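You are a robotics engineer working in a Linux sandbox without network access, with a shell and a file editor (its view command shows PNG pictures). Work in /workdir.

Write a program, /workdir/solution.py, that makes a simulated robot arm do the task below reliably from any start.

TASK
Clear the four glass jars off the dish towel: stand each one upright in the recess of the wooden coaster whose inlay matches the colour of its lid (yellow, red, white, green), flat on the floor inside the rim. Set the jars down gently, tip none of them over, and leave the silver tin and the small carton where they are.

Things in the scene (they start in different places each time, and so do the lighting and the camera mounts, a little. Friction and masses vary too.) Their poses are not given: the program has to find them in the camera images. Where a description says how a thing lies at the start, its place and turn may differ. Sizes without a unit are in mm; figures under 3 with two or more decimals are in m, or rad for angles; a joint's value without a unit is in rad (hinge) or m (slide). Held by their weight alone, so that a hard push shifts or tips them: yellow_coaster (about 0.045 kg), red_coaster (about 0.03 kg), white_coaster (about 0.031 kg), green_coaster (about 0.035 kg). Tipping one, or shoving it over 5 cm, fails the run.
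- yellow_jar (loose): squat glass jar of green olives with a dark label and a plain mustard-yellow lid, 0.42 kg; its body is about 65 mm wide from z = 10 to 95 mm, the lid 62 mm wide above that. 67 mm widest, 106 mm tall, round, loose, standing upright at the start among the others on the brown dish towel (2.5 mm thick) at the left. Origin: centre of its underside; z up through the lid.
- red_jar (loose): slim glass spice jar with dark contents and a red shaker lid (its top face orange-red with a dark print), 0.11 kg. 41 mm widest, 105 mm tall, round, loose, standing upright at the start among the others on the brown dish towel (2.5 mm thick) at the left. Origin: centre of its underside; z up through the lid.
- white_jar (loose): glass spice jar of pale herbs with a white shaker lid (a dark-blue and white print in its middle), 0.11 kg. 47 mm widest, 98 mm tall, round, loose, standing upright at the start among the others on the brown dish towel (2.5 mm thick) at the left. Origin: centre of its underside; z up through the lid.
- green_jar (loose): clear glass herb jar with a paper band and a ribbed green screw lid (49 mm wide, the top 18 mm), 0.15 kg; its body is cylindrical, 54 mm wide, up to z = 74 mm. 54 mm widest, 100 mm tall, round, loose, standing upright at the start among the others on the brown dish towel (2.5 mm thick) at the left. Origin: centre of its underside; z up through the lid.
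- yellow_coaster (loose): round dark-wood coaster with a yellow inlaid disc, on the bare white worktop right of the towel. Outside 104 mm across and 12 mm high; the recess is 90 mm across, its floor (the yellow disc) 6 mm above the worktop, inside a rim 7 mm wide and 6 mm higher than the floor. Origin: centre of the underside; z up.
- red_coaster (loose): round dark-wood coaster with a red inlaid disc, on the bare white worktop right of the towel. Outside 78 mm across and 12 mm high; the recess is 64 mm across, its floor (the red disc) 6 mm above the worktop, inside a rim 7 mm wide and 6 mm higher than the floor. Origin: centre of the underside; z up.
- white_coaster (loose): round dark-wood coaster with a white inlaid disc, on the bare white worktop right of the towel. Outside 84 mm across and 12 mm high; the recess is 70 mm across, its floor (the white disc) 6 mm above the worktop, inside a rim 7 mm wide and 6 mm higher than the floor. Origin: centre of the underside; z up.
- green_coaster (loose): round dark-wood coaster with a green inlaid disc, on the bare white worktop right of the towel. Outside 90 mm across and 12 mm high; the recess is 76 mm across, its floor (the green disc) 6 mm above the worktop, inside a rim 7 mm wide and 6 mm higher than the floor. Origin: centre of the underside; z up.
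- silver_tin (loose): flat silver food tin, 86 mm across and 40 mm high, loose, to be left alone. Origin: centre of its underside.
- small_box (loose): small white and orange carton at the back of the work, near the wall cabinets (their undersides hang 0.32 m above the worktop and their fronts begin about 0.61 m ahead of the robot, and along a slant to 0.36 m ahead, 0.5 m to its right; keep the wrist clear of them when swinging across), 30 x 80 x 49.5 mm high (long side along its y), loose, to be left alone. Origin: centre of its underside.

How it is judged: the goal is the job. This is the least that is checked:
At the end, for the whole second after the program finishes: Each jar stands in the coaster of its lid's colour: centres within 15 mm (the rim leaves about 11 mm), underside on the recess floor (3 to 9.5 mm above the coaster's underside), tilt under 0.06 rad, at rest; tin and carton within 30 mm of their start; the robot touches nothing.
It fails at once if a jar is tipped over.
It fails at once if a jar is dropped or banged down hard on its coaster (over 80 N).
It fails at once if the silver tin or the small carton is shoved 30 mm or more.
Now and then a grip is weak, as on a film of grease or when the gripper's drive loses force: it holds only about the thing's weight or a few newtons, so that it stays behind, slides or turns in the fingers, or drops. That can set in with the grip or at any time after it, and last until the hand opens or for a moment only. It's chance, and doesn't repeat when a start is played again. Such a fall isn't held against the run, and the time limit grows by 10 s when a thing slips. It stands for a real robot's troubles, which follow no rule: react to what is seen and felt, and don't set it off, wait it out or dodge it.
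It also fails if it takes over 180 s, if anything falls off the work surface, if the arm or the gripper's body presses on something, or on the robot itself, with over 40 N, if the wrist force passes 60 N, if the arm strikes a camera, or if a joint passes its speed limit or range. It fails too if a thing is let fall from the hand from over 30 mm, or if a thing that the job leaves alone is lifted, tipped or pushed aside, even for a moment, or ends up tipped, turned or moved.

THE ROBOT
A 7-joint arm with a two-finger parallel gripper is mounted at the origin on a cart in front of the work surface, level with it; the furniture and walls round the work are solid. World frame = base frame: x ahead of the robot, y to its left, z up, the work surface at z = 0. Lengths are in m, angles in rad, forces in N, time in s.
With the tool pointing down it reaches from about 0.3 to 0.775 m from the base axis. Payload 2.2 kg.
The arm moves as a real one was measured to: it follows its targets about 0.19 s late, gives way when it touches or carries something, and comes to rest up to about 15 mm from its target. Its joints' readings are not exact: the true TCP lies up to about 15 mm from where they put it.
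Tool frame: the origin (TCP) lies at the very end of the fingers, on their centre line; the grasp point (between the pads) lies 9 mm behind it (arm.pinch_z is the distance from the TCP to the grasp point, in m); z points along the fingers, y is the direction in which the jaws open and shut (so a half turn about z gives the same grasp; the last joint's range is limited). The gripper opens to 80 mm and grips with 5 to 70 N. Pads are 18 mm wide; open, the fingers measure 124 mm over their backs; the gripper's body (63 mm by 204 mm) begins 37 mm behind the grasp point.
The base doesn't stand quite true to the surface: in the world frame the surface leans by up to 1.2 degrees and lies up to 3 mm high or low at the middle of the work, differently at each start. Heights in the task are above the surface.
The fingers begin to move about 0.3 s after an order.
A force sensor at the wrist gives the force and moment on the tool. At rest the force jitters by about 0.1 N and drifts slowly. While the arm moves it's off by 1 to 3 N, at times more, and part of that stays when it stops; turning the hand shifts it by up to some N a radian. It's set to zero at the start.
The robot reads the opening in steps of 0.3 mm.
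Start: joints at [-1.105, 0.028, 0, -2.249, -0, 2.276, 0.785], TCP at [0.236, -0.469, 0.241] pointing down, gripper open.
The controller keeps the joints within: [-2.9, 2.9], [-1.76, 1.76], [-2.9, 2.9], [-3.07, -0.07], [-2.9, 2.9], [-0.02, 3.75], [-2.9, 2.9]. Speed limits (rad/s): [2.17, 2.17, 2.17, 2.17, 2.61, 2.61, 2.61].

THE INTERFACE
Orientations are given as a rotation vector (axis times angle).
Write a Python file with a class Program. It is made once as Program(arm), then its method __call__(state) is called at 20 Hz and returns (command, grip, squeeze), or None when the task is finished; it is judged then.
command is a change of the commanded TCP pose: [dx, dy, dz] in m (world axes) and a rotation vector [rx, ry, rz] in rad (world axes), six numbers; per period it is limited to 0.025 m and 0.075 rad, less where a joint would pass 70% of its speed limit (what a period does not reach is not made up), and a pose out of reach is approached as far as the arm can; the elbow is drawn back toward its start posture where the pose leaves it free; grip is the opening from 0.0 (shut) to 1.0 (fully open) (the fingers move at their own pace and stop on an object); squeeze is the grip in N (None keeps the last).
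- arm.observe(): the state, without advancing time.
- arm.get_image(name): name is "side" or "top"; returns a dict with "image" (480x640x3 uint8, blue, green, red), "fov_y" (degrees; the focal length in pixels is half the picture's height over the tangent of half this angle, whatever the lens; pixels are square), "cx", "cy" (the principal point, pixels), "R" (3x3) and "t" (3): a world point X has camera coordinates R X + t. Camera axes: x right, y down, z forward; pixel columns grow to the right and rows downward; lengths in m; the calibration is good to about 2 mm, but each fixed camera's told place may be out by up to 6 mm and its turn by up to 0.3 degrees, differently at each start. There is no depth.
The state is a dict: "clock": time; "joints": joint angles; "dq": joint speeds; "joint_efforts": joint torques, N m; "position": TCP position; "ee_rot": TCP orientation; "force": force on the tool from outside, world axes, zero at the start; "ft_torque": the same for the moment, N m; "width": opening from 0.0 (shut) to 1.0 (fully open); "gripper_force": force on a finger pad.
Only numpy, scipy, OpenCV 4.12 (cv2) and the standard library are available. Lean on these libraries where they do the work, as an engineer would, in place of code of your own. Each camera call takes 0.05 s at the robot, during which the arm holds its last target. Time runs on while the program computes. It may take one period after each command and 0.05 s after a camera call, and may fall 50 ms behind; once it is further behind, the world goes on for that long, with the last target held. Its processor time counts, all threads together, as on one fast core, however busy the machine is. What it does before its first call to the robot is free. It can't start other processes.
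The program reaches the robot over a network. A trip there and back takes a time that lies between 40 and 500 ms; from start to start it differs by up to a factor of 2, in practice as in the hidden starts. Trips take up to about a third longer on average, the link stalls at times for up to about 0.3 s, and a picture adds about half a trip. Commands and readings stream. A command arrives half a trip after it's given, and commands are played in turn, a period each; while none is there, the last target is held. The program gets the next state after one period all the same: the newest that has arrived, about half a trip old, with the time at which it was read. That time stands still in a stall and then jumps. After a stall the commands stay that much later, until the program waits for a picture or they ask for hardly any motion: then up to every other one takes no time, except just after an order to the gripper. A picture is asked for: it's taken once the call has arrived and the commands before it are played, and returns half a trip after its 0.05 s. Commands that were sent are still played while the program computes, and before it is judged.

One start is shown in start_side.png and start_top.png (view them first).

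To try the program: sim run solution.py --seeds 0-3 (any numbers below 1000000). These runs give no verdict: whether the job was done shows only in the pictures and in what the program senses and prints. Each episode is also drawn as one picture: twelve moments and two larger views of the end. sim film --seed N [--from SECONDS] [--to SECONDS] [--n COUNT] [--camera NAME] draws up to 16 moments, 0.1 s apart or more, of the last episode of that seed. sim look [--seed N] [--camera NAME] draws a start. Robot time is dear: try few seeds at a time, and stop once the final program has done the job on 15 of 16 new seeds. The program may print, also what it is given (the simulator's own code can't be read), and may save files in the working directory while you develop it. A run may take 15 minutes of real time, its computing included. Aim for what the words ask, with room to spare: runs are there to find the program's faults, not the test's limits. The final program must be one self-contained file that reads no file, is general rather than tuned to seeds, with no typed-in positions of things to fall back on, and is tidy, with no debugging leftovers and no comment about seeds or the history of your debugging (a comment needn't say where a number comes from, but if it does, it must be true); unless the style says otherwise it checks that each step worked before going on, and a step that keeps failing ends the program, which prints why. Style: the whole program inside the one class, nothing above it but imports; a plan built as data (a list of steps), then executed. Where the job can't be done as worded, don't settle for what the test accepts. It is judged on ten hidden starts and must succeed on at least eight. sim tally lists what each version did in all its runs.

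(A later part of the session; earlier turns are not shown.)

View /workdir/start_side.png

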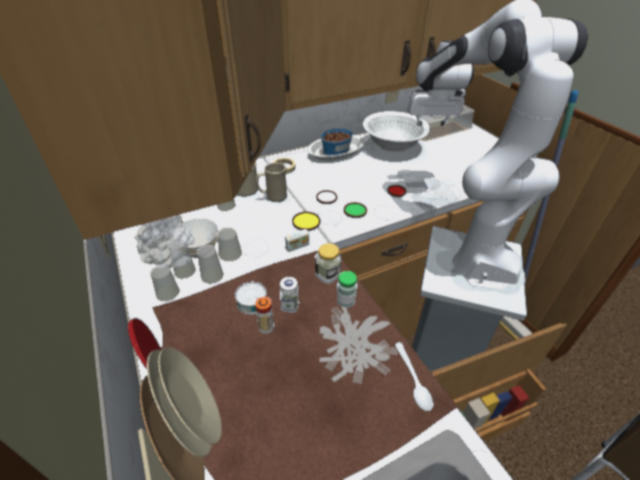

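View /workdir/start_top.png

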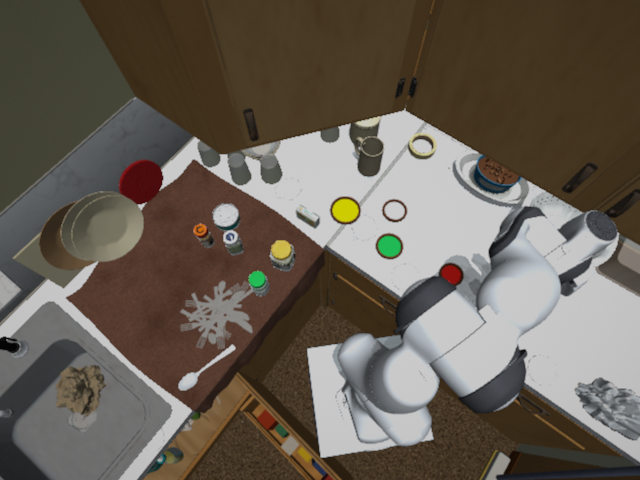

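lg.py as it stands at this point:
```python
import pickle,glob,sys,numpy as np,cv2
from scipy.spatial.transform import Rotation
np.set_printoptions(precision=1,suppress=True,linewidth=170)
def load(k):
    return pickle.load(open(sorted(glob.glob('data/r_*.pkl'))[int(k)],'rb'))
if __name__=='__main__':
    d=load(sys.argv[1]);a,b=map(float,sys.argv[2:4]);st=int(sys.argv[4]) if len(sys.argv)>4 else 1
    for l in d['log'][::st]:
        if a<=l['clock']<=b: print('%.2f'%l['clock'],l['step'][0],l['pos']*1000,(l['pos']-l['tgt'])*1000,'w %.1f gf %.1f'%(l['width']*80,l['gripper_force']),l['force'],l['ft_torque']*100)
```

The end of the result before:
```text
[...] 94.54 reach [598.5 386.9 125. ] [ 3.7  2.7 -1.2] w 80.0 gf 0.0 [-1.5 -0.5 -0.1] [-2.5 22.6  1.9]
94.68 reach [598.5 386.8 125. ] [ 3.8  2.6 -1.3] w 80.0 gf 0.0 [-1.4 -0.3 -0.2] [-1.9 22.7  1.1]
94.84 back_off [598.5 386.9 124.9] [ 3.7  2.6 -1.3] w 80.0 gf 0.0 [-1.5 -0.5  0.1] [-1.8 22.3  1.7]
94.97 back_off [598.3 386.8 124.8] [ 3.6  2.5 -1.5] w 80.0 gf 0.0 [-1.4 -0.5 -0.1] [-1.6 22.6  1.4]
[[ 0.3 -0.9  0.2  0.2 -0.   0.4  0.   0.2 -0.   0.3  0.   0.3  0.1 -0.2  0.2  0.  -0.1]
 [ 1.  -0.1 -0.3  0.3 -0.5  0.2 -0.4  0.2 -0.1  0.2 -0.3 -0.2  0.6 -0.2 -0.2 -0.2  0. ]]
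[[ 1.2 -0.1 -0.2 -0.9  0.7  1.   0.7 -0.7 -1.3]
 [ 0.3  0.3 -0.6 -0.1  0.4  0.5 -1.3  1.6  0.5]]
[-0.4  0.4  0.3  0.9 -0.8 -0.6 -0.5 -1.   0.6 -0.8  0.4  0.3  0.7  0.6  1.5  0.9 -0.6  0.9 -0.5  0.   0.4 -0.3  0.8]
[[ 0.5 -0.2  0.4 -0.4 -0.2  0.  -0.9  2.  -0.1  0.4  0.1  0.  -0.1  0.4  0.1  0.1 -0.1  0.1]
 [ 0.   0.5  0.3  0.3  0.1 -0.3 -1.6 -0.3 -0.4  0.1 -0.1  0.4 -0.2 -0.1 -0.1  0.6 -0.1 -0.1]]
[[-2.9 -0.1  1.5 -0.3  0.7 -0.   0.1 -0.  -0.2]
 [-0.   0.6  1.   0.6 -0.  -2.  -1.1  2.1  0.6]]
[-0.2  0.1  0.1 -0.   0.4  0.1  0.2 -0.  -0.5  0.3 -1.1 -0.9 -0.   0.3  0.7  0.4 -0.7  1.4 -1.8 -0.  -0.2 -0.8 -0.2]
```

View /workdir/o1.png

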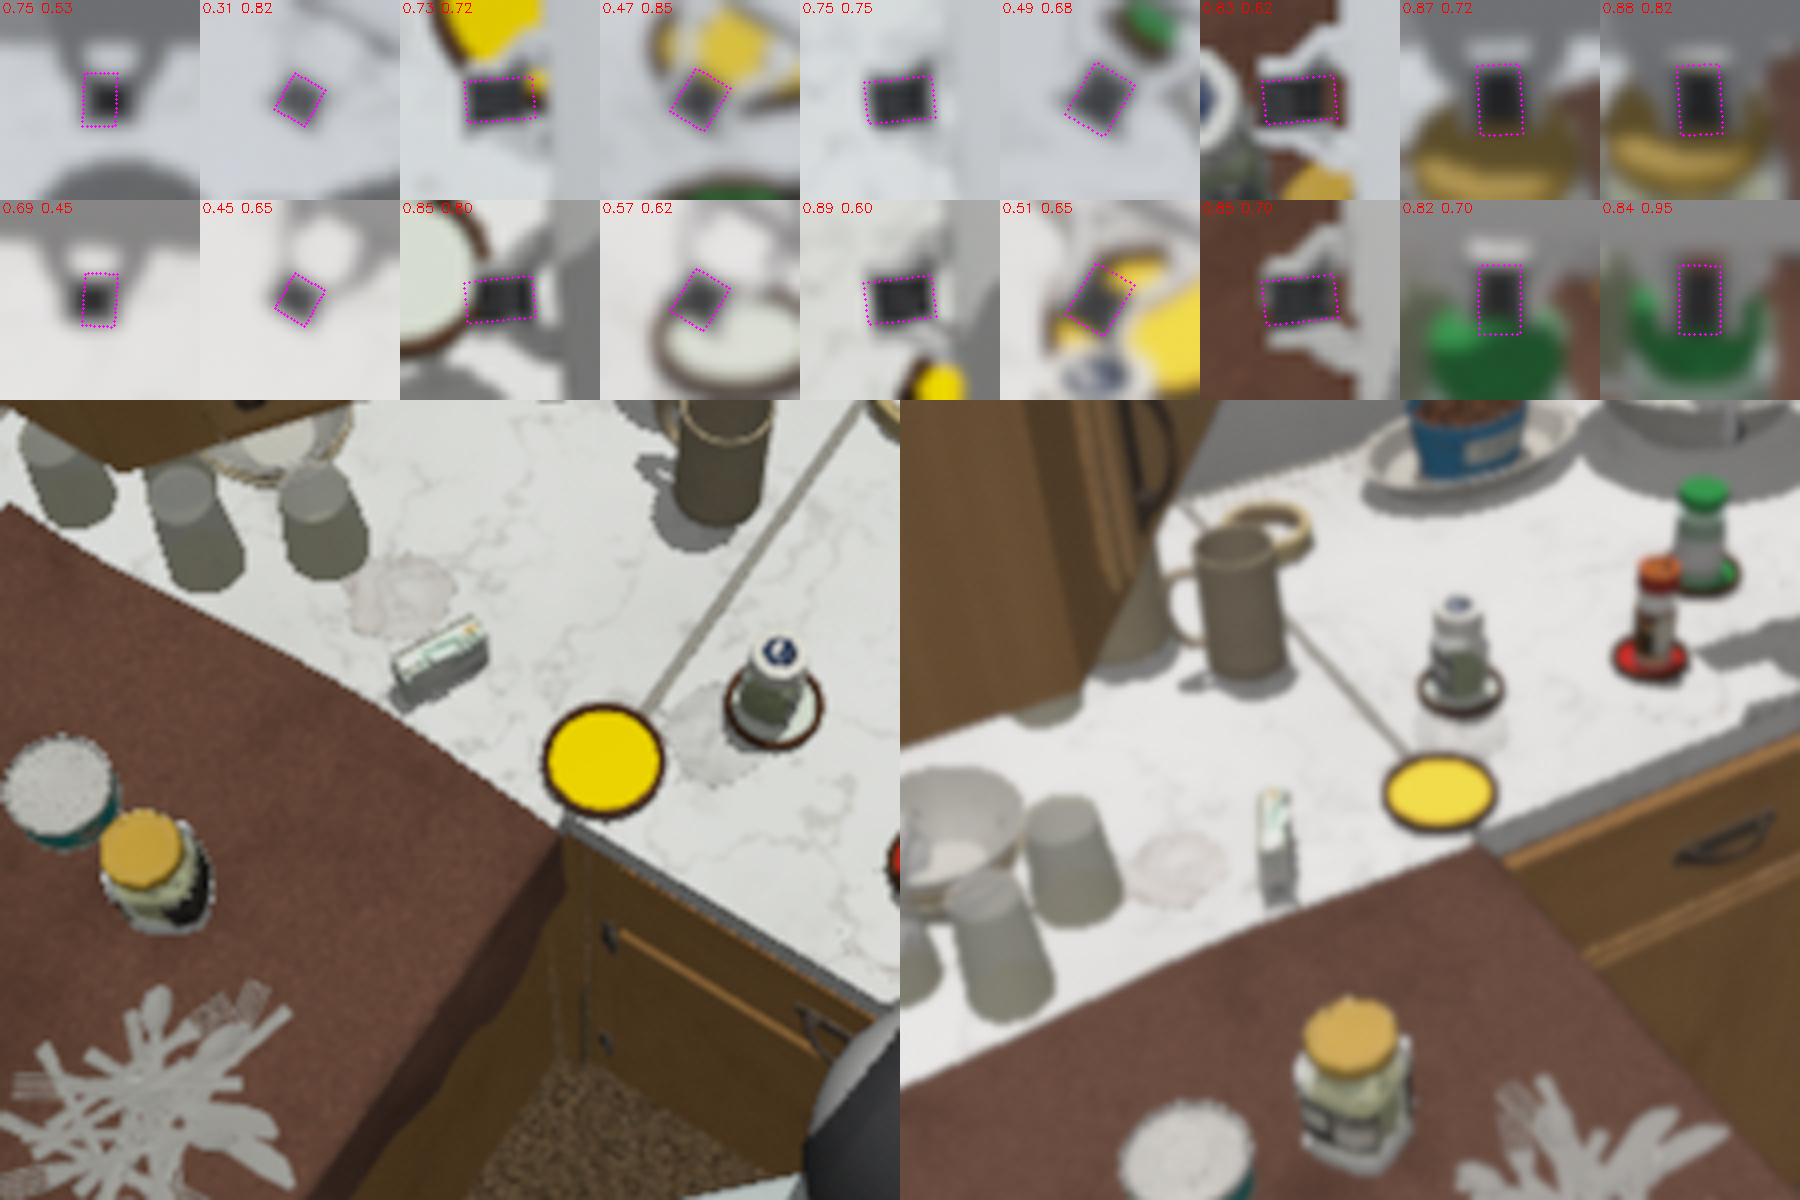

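```bash
cd /workdir; python3 - <<'E'
from lg import *
import itertools
for k in(-2,-1):
    d=load(k)
    for s,g in itertools.groupby(d['log'],lambda l:l['step']):
        g=list(g);r=np.abs([l['dq'] for l in g])/([2.17]*4+[2.61]*3)
        gf=[l['gripper_force'] for l in g]
        if r.max()>.5 or s[0] in('lift','carry','set_down'): print(s,'%.2f j%d t=%.1f'%(r.max(),r.max(0).argmax()+1,g[r.max(1).argmax()]['clock']),'gf %.1f %.1f'%(min(gf),max(gf)), 'w %.1f'%(80*np.ptp([l['width'] for l in g])), 'z',np.array([g[0]['pos'][2],min(l['pos'][2] for l in g),g[-1]['pos'][2]])*1000)
E
python3 lg.py -2 44 68 5
```

```text
('survey',) 0.55 j5 t=4.7 gf 0.0 0.0 w 79.5 z [250.8 111.3 217. ]
('touch_a_lid',) 0.70 j5 t=13.4 gf 0.0 2.9 w 0.0 z [211.8 120.7 120.8]
('lift', 'yellow') 0.07 j2 t=31.2 gf 38.6 38.7 w 0.0 z [ 88.5  88.5 123.5]
('carry', 'yellow') 0.24 j4 t=36.2 gf 38.6 38.6 w 0.0 z [125.  122.7 122.7]
('set_down', 'yellow') 0.03 j6 t=40.1 gf 38.6 38.7 w 0.0 z [122.7  87.2  87.2]
('lift', 'red') 0.08 j2 t=53.6 gf 40.0 40.0 w 0.0 z [ 89.  89. 124.]
('carry', 'red') 0.16 j4 t=57.3 gf 40.0 40.0 w 0.0 z [124.8 123.  123.6]
('set_down', 'red') 0.03 j1 t=61.5 gf 40.0 40.0 w 0.0 z [123.5  86.3  86.3]
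('lift', 'white') 0.06 j2 t=76.3 gf 38.2 38.4 w 0.0 z [ 85.7  85.6 121.1]
('carry', 'white') 0.25 j4 t=78.5 gf 38.2 38.2 w 0.0 z [122.1 122.  124.6]
('set_down', 'white') 0.03 j2 t=84.0 gf 38.2 38.5 w 0.0 z [124.1  85.5  85.5]
('find_again', 'green') 0.50 j4 t=98.8 gf 0.0 0.0 w 0.0 z [125.9 125.9 200.8]
('reach', 'green') 0.51 j4 t=105.2 gf 0.0 0.0 w 0.0 z [202.6 127.5 127.5]
('lift', 'green') 0.05 j2 t=111.5 gf 40.0 40.0 w 0.0 z [ 94.9  94.9 131. ]
('carry', 'green') 0.32 j4 t=113.9 gf 40.0 40.0 w 0.0 z [131.7 130.4 130.4]
('set_down', 'green') 0.03 j2 t=118.9 gf 40.0 40.0 w 0.0 z [130.1  94.   94. ]
('survey',) 0.57 j5 t=4.3 gf 0.0 0.0 w 79.5 z [250.8 111.3 216.6]
('touch_a_lid',) 0.70 j5 t=12.1 gf 0.0 2.9 w 0.0 z [215.1 110.2 110.4]
('lift', 'white') 0.07 j2 t=28.0 gf 13.9 13.9 w 0.0 z [ 85.5  85.5 121.2]
('carry', 'white') 0.14 j7 t=30.3 gf 13.9 13.9 w 0.0 z [122.2 122.2 126.2]
('set_down', 'white') 0.03 j6 t=34.2 gf 13.9 13.9 w 0.0 z [125.9  89.9  89.9]
('lift', 'green') 0.07 j2 t=45.6 gf 40.0 40.0 w 0.0 z [ 90.4  90.4 125.5]
('carry', 'green') 0.18 j4 t=48.9 gf 40.0 40.0 w 0.0 z [126.5 126.5 132.5]
('set_down', 'green') 0.04 j6 t=54.6 gf 40.0 40.0 w 0.0 z [132.3  96.9  96.9]
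('lift', 'red') 0.07 j2 t=70.3 gf 39.9 39.9 w 0.0 z [ 85.3  85.2 120.3]
('carry', 'red') 0.19 j4 t=74.3 gf 39.9 39.9 w 0.0 z [121.1 121.1 126.5]
('set_down', 'red') 0.03 j2 t=78.8 gf 39.9 39.9 w 0.0 z [126.4  89.8  89.8]
('lift', 'yellow') 0.05 j2 t=139.0 gf 8.5 16.7 w 7.8 z [ 83.9  83.9 115.1]
44.02 release [ 557.5 -211.3   94.6] [  8.3  -2.7 -47.4] w 80.0 gf 0.0 [-0.6 -0.2  0.2] [2.6 7.7 1.5]
44.29 release [ 558.4 -211.5  110.2] [  9.2  -2.9 -37.7] w 80.0 gf 0.0 [-0.9  0.2 -0.2] [2.4 9.3 0.3]
44.52 reach [ 557.3 -211.1  123.6] [  8.3  -2.7 -24.3] w 80.0 gf 0.0 [-0.5  0.3 -0.3] [2.7 7.4 0.3]
44.78 reach [ 555.6 -210.6  135.6] [ 21.9 -23.8 -12.6] w 80.0 gf 0.0 [-1.2  0.2 -0. ] [1.4 8.  0.4]
45.01 reach [ 554.2 -210.3  136.2] [ 42.6 -94.1 -12.8] w 80.0 gf 0.0 [-0.7 -0.4  0.1] [0.4 5.6 0.4]
45.27 reach [ 546.4 -202.4  134. ] [  64.4 -158.9  -15.8] w 80.0 gf 0.0 [-1.1 -1.2  0. ] [-13.7   3.7  -0.4]
45.50 reach [ 530.9 -151.1  134.8] [  78.4 -180.1  -15.9] w 80.0 gf 0.0 [-1.  -1.9  0.1] [-6.4 -1.9  0.6]
45.76 reach [502.4 -68.1 136.8] [  79.5 -169.7  -14.7] w 80.0 gf 0.0 [-1.6  0.4 -0. ] [2.1 1.2 1.7]
46.02 reach [466.4   9.7 139.2] [  73.  -164.5  -13.2] w 80.0 gf 0.0 [-0.8 -1.2 -0.3] [0.1 2.3 0.7]
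46.29 reach [431.3  85.1 141.4] [  61.2 -146.1  -11.6] w 80.0 gf 0.0 [-1.  -1.  -0.9] [1.3 2.5 0.7]
46.52 reach [401.6 150.3 143.5] [ 34.8 -89.2  -9.5] w 80.0 gf 0.0 [-1.  -0.3 -1. ] [0.6 3.2 1.6]
46.78 reach [370.4 215.2 145.1] [  3.6 -24.4   0.4] w 80.0 gf 0.0 [-2.4  0.9 -0.2] [14.1  9.6  2.2]
47.01 reach [358.9 233.8 145.1] [-7.9 -5.7 12.9] w 80.0 gf 0.0 [-2.2 -0.4 -0.3] [ 7.2 10.1  2.7]
47.28 reach [361.4 231.4 144.9] [-5.4 -8.1 14.3] w 80.0 gf 0.0 [-1.5 -0.9  0.6] [-0.1  4.   1.7]
47.52 reach [361.1 231.9 136.5] [-5.6 -7.7  5.9] w 80.0 gf 0.0 [-1.7 -1.6 -0.5] [-2.7  6.6  1.6]
47.77 reach [362.1 234.1 128.9] [-4.6 -5.4 -1.7] w 80.0 gf 0.0 [-1.9 -1.2 -0.1] [-2.9  6.5  2.2]
47.99 reach [362.2 235.6 128.5] [-4.6 -3.9 -2.1] w 80.0 gf 0.0 [-1.3 -0.9  0.1] [-3.   5.6  2. ]
48.28 reach [362.5 236.6 128.7] [-4.2 -2.9 -1.9] w 80.0 gf 0.0 [-1.9 -1.2 -0.1] [-3.7  6.9  2.4]
48.54 reach [363.8 237.7 129.7] [-3.  -1.8 -0.9] w 80.0 gf 0.0 [-1.7 -1.1  0.1] [-3.6  7.1  2.2]
48.78 reach [365.  238.5 130.5] [-1.7 -1.  -0.1] w 80.0 gf 0.0 [-1.6 -0.9 -0.1] [-3.1  7.   1.9]
49.04 reach [366.1 239.1 130.7] [-0.7 -0.4  0.1] w 80.0 gf 0.0 [-1.4 -1.   0.2] [-2.7  7.9  2.1]
49.28 grasp [366.6 239.4 130.6] [-0.1 -0.1  2. ] w 80.0 gf 0.0 [-1.7 -0.9  0.1] [-3.7  7.8  1.8]
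49.52 grasp [366.9 239.6 130.4] [ 0.2  0.  10.3] w 80.0 gf 0.0 [-1.7 -1.1  0.1] [-2.4  8.5  1.5]
49.75 grasp [367.  239.5 129.9] [ 0.2 -0.  19.3] w 80.0 gf 0.0 [-1.5 -1.3  0.4] [-2.3  8.   1.9]
50.04 grasp [366.4 239.2 124. ] [-0.4 -0.3 23. ] w 80.0 gf 0.0 [-1.3 -0.8  0.1] [-2.8  7.9  1.1]
50.27 grasp [366.1 239.1 115.2] [-0.7 -0.5 23.3] w 80.0 gf 0.0 [-1.5 -1.   0. ] [-2.7  6.1  2.1]
50.50 grasp [365.9 238.9 106.1] [-0.9 -0.6 17.4] w 80.0 gf 0.0 [-1.9 -1.2  0.1] [-2.4  7.8  2.6]
50.73 grasp [366.  238.9  97.4] [-0.8 -0.6  8.8] w 80.0 gf 0.0 [-1.7 -1.   0.3] [-2.6  7.6  2.4]
51.00 grasp [366.3 239.2  90. ] [-0.5 -0.4  1.3] w 80.0 gf 0.0 [-1.5 -1.1 -0.1] [-3.   7.9  2.2]
51.28 grasp [367.1 239.7  88.9] [0.4 0.2 0.3] w 80.0 gf 0.0 [-1.7 -1.1 -0.1] [-3.3  7.6  2. ]
51.52 grasp [367.4 239.9  89. ] [0.7 0.3 0.4] w 80.0 gf 0.0 [-1.7 -1.   0.2] [-2.4  8.6  2.1]
51.79 grasp [367.5 239.8  89. ] [0.7 0.3 0.4] w 77.2 gf 0.0 [-1.5 -1.2 -0. ] [-3.1  8.3  2.2]
52.04 grasp [367.6 239.7  89. ] [0.8 0.2 0.4] w 53.6 gf 0.0 [-1.7 -1.1 -0.2] [-2.8  8.1  2.4]
52.28 grasp [367.6 239.7  89. ] [0.9 0.2 0.4] w 40.0 gf 40.0 [-1.7 -1.2 -0.1] [-1.4  9.1  1.9]
52.53 lift [367.7 239.8  89. ] [ 0.1  0.1 -3.5] w 40.0 gf 40.0 [-1.9 -1.1 -0.1] [ 0.2 11.2  2. ]
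52.79 lift [367.7 239.8  89. ] [  0.4   0.2 -17.8] w 40.0 gf 40.0 [-1.6 -1.   0. ] [ 1.2 12.9  1.4]
53.04 lift [367.8 239.9  89.1] [  0.9   0.4 -33.6] w 40.0 gf 40.0 [-1.7 -1.3 -1.5] [-2.6 11.1  2.4]
53.28 lift [370.1 241.3  91.6] [  3.3   1.8 -39.2] w 40.0 gf 40.0 [-1.6 -1.6 -1.7] [-3.3  9.9  1.6]
53.48 lift [372.4 242.6 101. ] [  5.6   3.1 -30. ] w 40.0 gf 40.0 [-2.  -1.4 -1.1] [-2.6 11.6  1.9]
53.78 lift [373.6 243.  118.6] [  6.9   3.5 -12.4] w 40.0 gf 40.0 [-1.6 -1.2 -1.2] [-2.7 11.1  1.6]
54.02 lift [373.  242.5 121.9] [ 6.2  3.  -9.1] w 40.0 gf 40.0 [-1.7 -1.1 -1.3] [-3.1 11.1  1.7]
54.27 lift [371.7 241.9 121.3] [ 5.   2.4 -9.7] w 40.0 gf 40.0 [-1.4 -1.1 -1.1] [-2.7  9.   1.8]
54.54 lift [370.4 241.5 121.2] [ 3.6  2.  -9.8] w 40.0 gf 40.0 [-1.5 -1.  -1.4] [-1.4  8.6  2.1]
54.77 carry [369.6 241.3 124.8] [ 2.8  1.8 -6.1] w 40.0 gf 40.0 [-1.5 -1.1 -1.2] [-1.3  8.3  1.3]
55.01 carry [368.5 240.9 128.1] [-7.9  9.1 -0.2] w 40.0 gf 40.0 [-1.9 -1.1 -1.6] [-1.5  8.4  1.5]
55.27 carry [367.5 240.4 130.2] [-38.3  36.1   2.2] w 40.0 gf 40.0 [-1.7 -1.  -1.5] [-1.   8.1  1.9]
55.52 carry [368.4 237.4 130.2] [-67.4  63.1   2.6] w 40.0 gf 40.0 [-1.6 -0.5 -1.1] [6.1 9.8 2.6]
55.75 carry [383.1 217.4 131.7] [-82.6  73.2   4.5] w 40.0 gf 40.0 [-1.9 -0.2 -1.7] [ 1.7 12.1  2.4]
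56.02 carry [415.2 182.  135.8] [-77.2  70.7   9.1] w 40.0 gf 40.0 [-0.8 -1.2 -0.7] [-3.5  8.3  2. ]
56.29 carry [446.3 150.7 135.7] [-62.7  77.7   9.4] w 40.0 gf 40.0 [-2.  -0.8 -2.4] [-0.9  9.4  2.2]
56.49 carry [469.2 126.8 135. ] [-25.   92.2   9. ] w 40.0 gf 40.0 [-1.3 -1.3 -0.9] [0.3 6.7 1.4]
56.78 carry [495.9  85.8 133.2] [31.2 81.7  7.5] w 40.0 gf 40.0 [-0.7 -1.2 -0.9] [2.6 2.7 1.8]
57.03 carry [499.6  45.4 129.6] [49.4 80.   4.2] w 40.0 gf 40.0 [-1.7 -0.1 -0.7] [-0.8 -3.5  1.4]
57.27 carry [479.2  14.4 123.3] [21.5 90.1 -1.7] w 40.0 gf 40.0 [-1.1 -1.  -1.9] [1.8 1.3 1.8]
57.52 carry [453.7 -19.7 124.9] [-20.5  95.    0.3] w 40.0 gf 40.0 [-1.1 -0.4 -1. ] [2.7 7.3 1.4]
57.79 carry [447.8 -63.2 128.3] [-15.7  90.9   4.2] w 40.0 gf 40.0 [-2.  -0.8 -1.2] [-3.3  7.9  0.7]
58.01 carry [457.1 -94.6 133.8] [22.4 90.6  9.8] w 40.0 gf 40.0 [-0.8  0.7 -0.6] [2.  5.1 0. ]
58.28 carry [ 462.5 -137.9  131.5] [57.8 77.3  7.8] w 40.0 gf 40.0 [-1.2  0.4 -0.8] [ 0.7 -3.9  1.3]
58.52 carry [ 445.8 -173.3  127.5] [71. 72.  4.] w 40.0 gf 40.0 [-1.4 -0.7 -1.1] [ 0.9 -1.1  0.6]
58.79 carry [ 414.8 -207.3  123. ] [70.  68.  -0.4] w 40.0 gf 40.0 [-0.9 -0.1 -0.6] [ 2.2 -1.6  0.6]
59.02 carry [ 386.9 -234.5  123.9] [65.  73.3  0.7] w 40.0 gf 40.0 [-1.1  0.1 -0.8] [-0.5 -1.6  0.9]
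59.29 carry [ 354.9 -265.6  124.5] [36.2 56.6  1.5] w 40.0 gf 40.0 [-0.6  0.8 -1.7] [-0.4 -0.6  0.6]
59.52 carry [ 329.5 -292.9  125. ] [10.8 29.5  2. ] w 40.0 gf 40.0 [-0.7 -0.8 -1.3] [-5.1  0.1 -1.1]
59.77 carry [ 313.5 -314.8  127.2] [-5.2  7.5  4.2] w 40.0 gf 40.0 [-1.4 -0.5 -1.3] [-8.8  5.8  0.4]
60.02 carry [ 314.3 -316.3  128.1] [-4.3  6.   5.1] w 40.0 gf 40.0 [-0.2  0.2 -1.8] [ 0.4 -0.5 -0.1]
60.29 carry [ 315.4 -315.1  127.7] [-3.3  7.2  4.8] w 40.0 gf 40.0 [-0.5  0.3 -1.4] [ 0.4  1.6 -0.4]
60.53 carry [ 317.5 -315.2  128. ] [-1.1  7.1  5.1] w 40.0 gf 40.0 [-0.1  0.1 -1.4] [0.8 0.7 0.3]
60.79 carry [ 317.8 -316.9  127. ] [-0.8  5.5  4. ] w 40.0 gf 40.0 [-0.2  0.2 -1.4] [ 0.5  2.8 -0. ]
61.02 carry [ 318.1 -318.6  125.9] [-0.6  3.7  3. ] w 40.0 gf 40.0 [-0.1 -0.3 -1.2] [0.6 2.4 0.1]
61.27 carry [ 318.4 -320.   124.3] [-0.3  2.3  1.3] w 40.0 gf 40.0 [-0.1 -0.  -1.5] [1.6 1.7 0.2]
61.54 set_down [ 318.5 -321.5  123.3] [-0.2  0.9  0.4] w 40.0 gf 40.0 [-0.6  0.2 -1.3] [2.9 2.9 1.1]
61.77 set_down [ 318.5 -322.2  122.9] [-0.2  0.1  4.4] w 40.0 gf 40.0 [-0.5  0.4 -1.5] [3.3 3.2 1.9]
62.03 set_down [ 318.4 -322.7  122.8] [-0.3 -0.4  9.7] w 40.0 gf 40.0 [-0.3  0.4 -1.4] [3.6 1.5 0.3]
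62.27 set_down [ 318.5 -323.   121.5] [-0.1 -0.7 13.9] w 40.0 gf 40.0 [-0.6  0.4 -1.1] [4.2 3.5 1. ]
62.53 set_down [ 318.6 -322.9  115.7] [-0.1 -0.6 13.7] w 40.0 gf 40.0 [-0.6  0.3 -1.1] [ 4.3  2.8 -0.1]
62.77 set_down [ 318.5 -322.6  110.3] [-0.2 -0.3 13.8] w 40.0 gf 40.0 [-0.3 -0.1 -1.4] [ 2.4  2.1 -0.3]
63.03 set_down [ 318.3 -322.3  104.6] [-0.4  0.  11.5] w 40.0 gf 40.0 [-0.9  0.1 -1. ] [4.1 1.9 0.7]
63.28 set_down [ 318.1 -322.1   99.2] [-0.6  0.2  9.2] w 40.0 gf 40.0 [-0.1  0.2 -1.3] [4.  0.6 0.6]
63.52 set_down [ 318.  -322.    94.9] [-0.7  0.4  7.8] w 40.0 gf 40.0 [-0.7  0.2 -1.1] [3.1 1.5 1. ]
63.78 set_down [ 318.2 -322.1   91.8] [-0.5  0.2  7.7] w 40.0 gf 40.0 [-0.5 -0.  -1.4] [3.8 0.2 0.2]
64.04 set_down [ 318.4 -322.3   88.9] [-0.3  0.   7.8] w 40.0 gf 40.0 [-0.4  0.3 -1.1] [ 3.7  1.6 -0.2]
64.26 set_down [ 318.7 -322.5   86.4] [-0.  -0.2  8.4] w 40.0 gf 40.0 [-0.8 -0.1  1.4] [ 1.1 -1.   0.2]
64.53 release [ 319.5 -323.4   86.3] [ 0.1 -0.1 -0. ] w 40.0 gf 40.0 [-1.   0.2  2.5] [16.3 10.9  0.5]
64.73 release [ 320.  -323.8   86.2] [ 0.5 -0.5 -0.1] w 40.0 gf 40.0 [-0.9  0.6  3.9] [20.8 12.3  1. ]
65.04 release [ 320.4 -324.2   86.2] [ 1.  -0.9 -0.1] w 40.0 gf 40.0 [-1.1  0.7  5.3] [25.7 14.3  1.3]
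65.28 release [ 319.8 -323.6   83.7] [ 0.3 -0.2 -2.5] w 50.0 gf 0.0 [-0.4 -0.1  0. ] [4.8 1.4 0.2]
65.54 release [ 318.9 -322.7   78.6] [-0.5  0.7 -7.7] w 66.6 gf 0.0 [-0.3  0.2  0.2] [ 3.9  1.4 -0.1]
65.78 release [ 319.3 -323.1   78.7] [-0.1  0.3 -8.4] w 66.9 gf 0.0 [-0.3  0.1  0.3] [3.3 1.6 0.1]
66.03 release [ 319.4 -323.2   78.7] [ -0.1   0.2 -19.5] w 66.9 gf 0.0 [-0.4  0.1  0.1] [3.6 1.3 0.9]
66.28 release [ 319.6 -323.4   78.9] [  0.2  -0.  -36.3] w 66.9 gf 0.0 [-0.7  0.1  0.2] [4.2 1.5 0.2]
66.53 release [ 321.7 -325.5   80.9] [  2.3  -2.2 -51.4] w 66.9 gf 0.0 [-0.4  0.1 -0.5] [4.8 3.  0.7]
66.78 release [ 324.9 -328.4   92.2] [  5.5  -5.  -53.4] w 66.9 gf 0.0 [-0.1  0.2 -0.6] [6.6 3.4 0.6]
67.03 release [ 326.  -329.1  109.5] [  6.6  -5.8 -38.1] w 66.9 gf 0.0 [-0.2  0.  -0.1] [5.4 4.2 0.5]
67.23 reach [ 325.8 -328.7  124.1] [  5.1  -9.1 -23.5] w 66.9 gf 0.0 [-0.3  0.2  0.7] [4.8 3.3 0.3]
67.52 reach [ 324.7 -327.8  136.2] [-12.2 -56.6 -11.8] w 66.9 gf 0.0 [-0.6  0.2  0. ] [3.7 2.9 0.6]
67.76 reach [ 323.3 -326.6  136.3] [ -38.4 -129.3  -12.4] w 66.9 gf 0.0 [-0.5 -0.4 -0. ] [ 2.5  3.5 -0.3]
```

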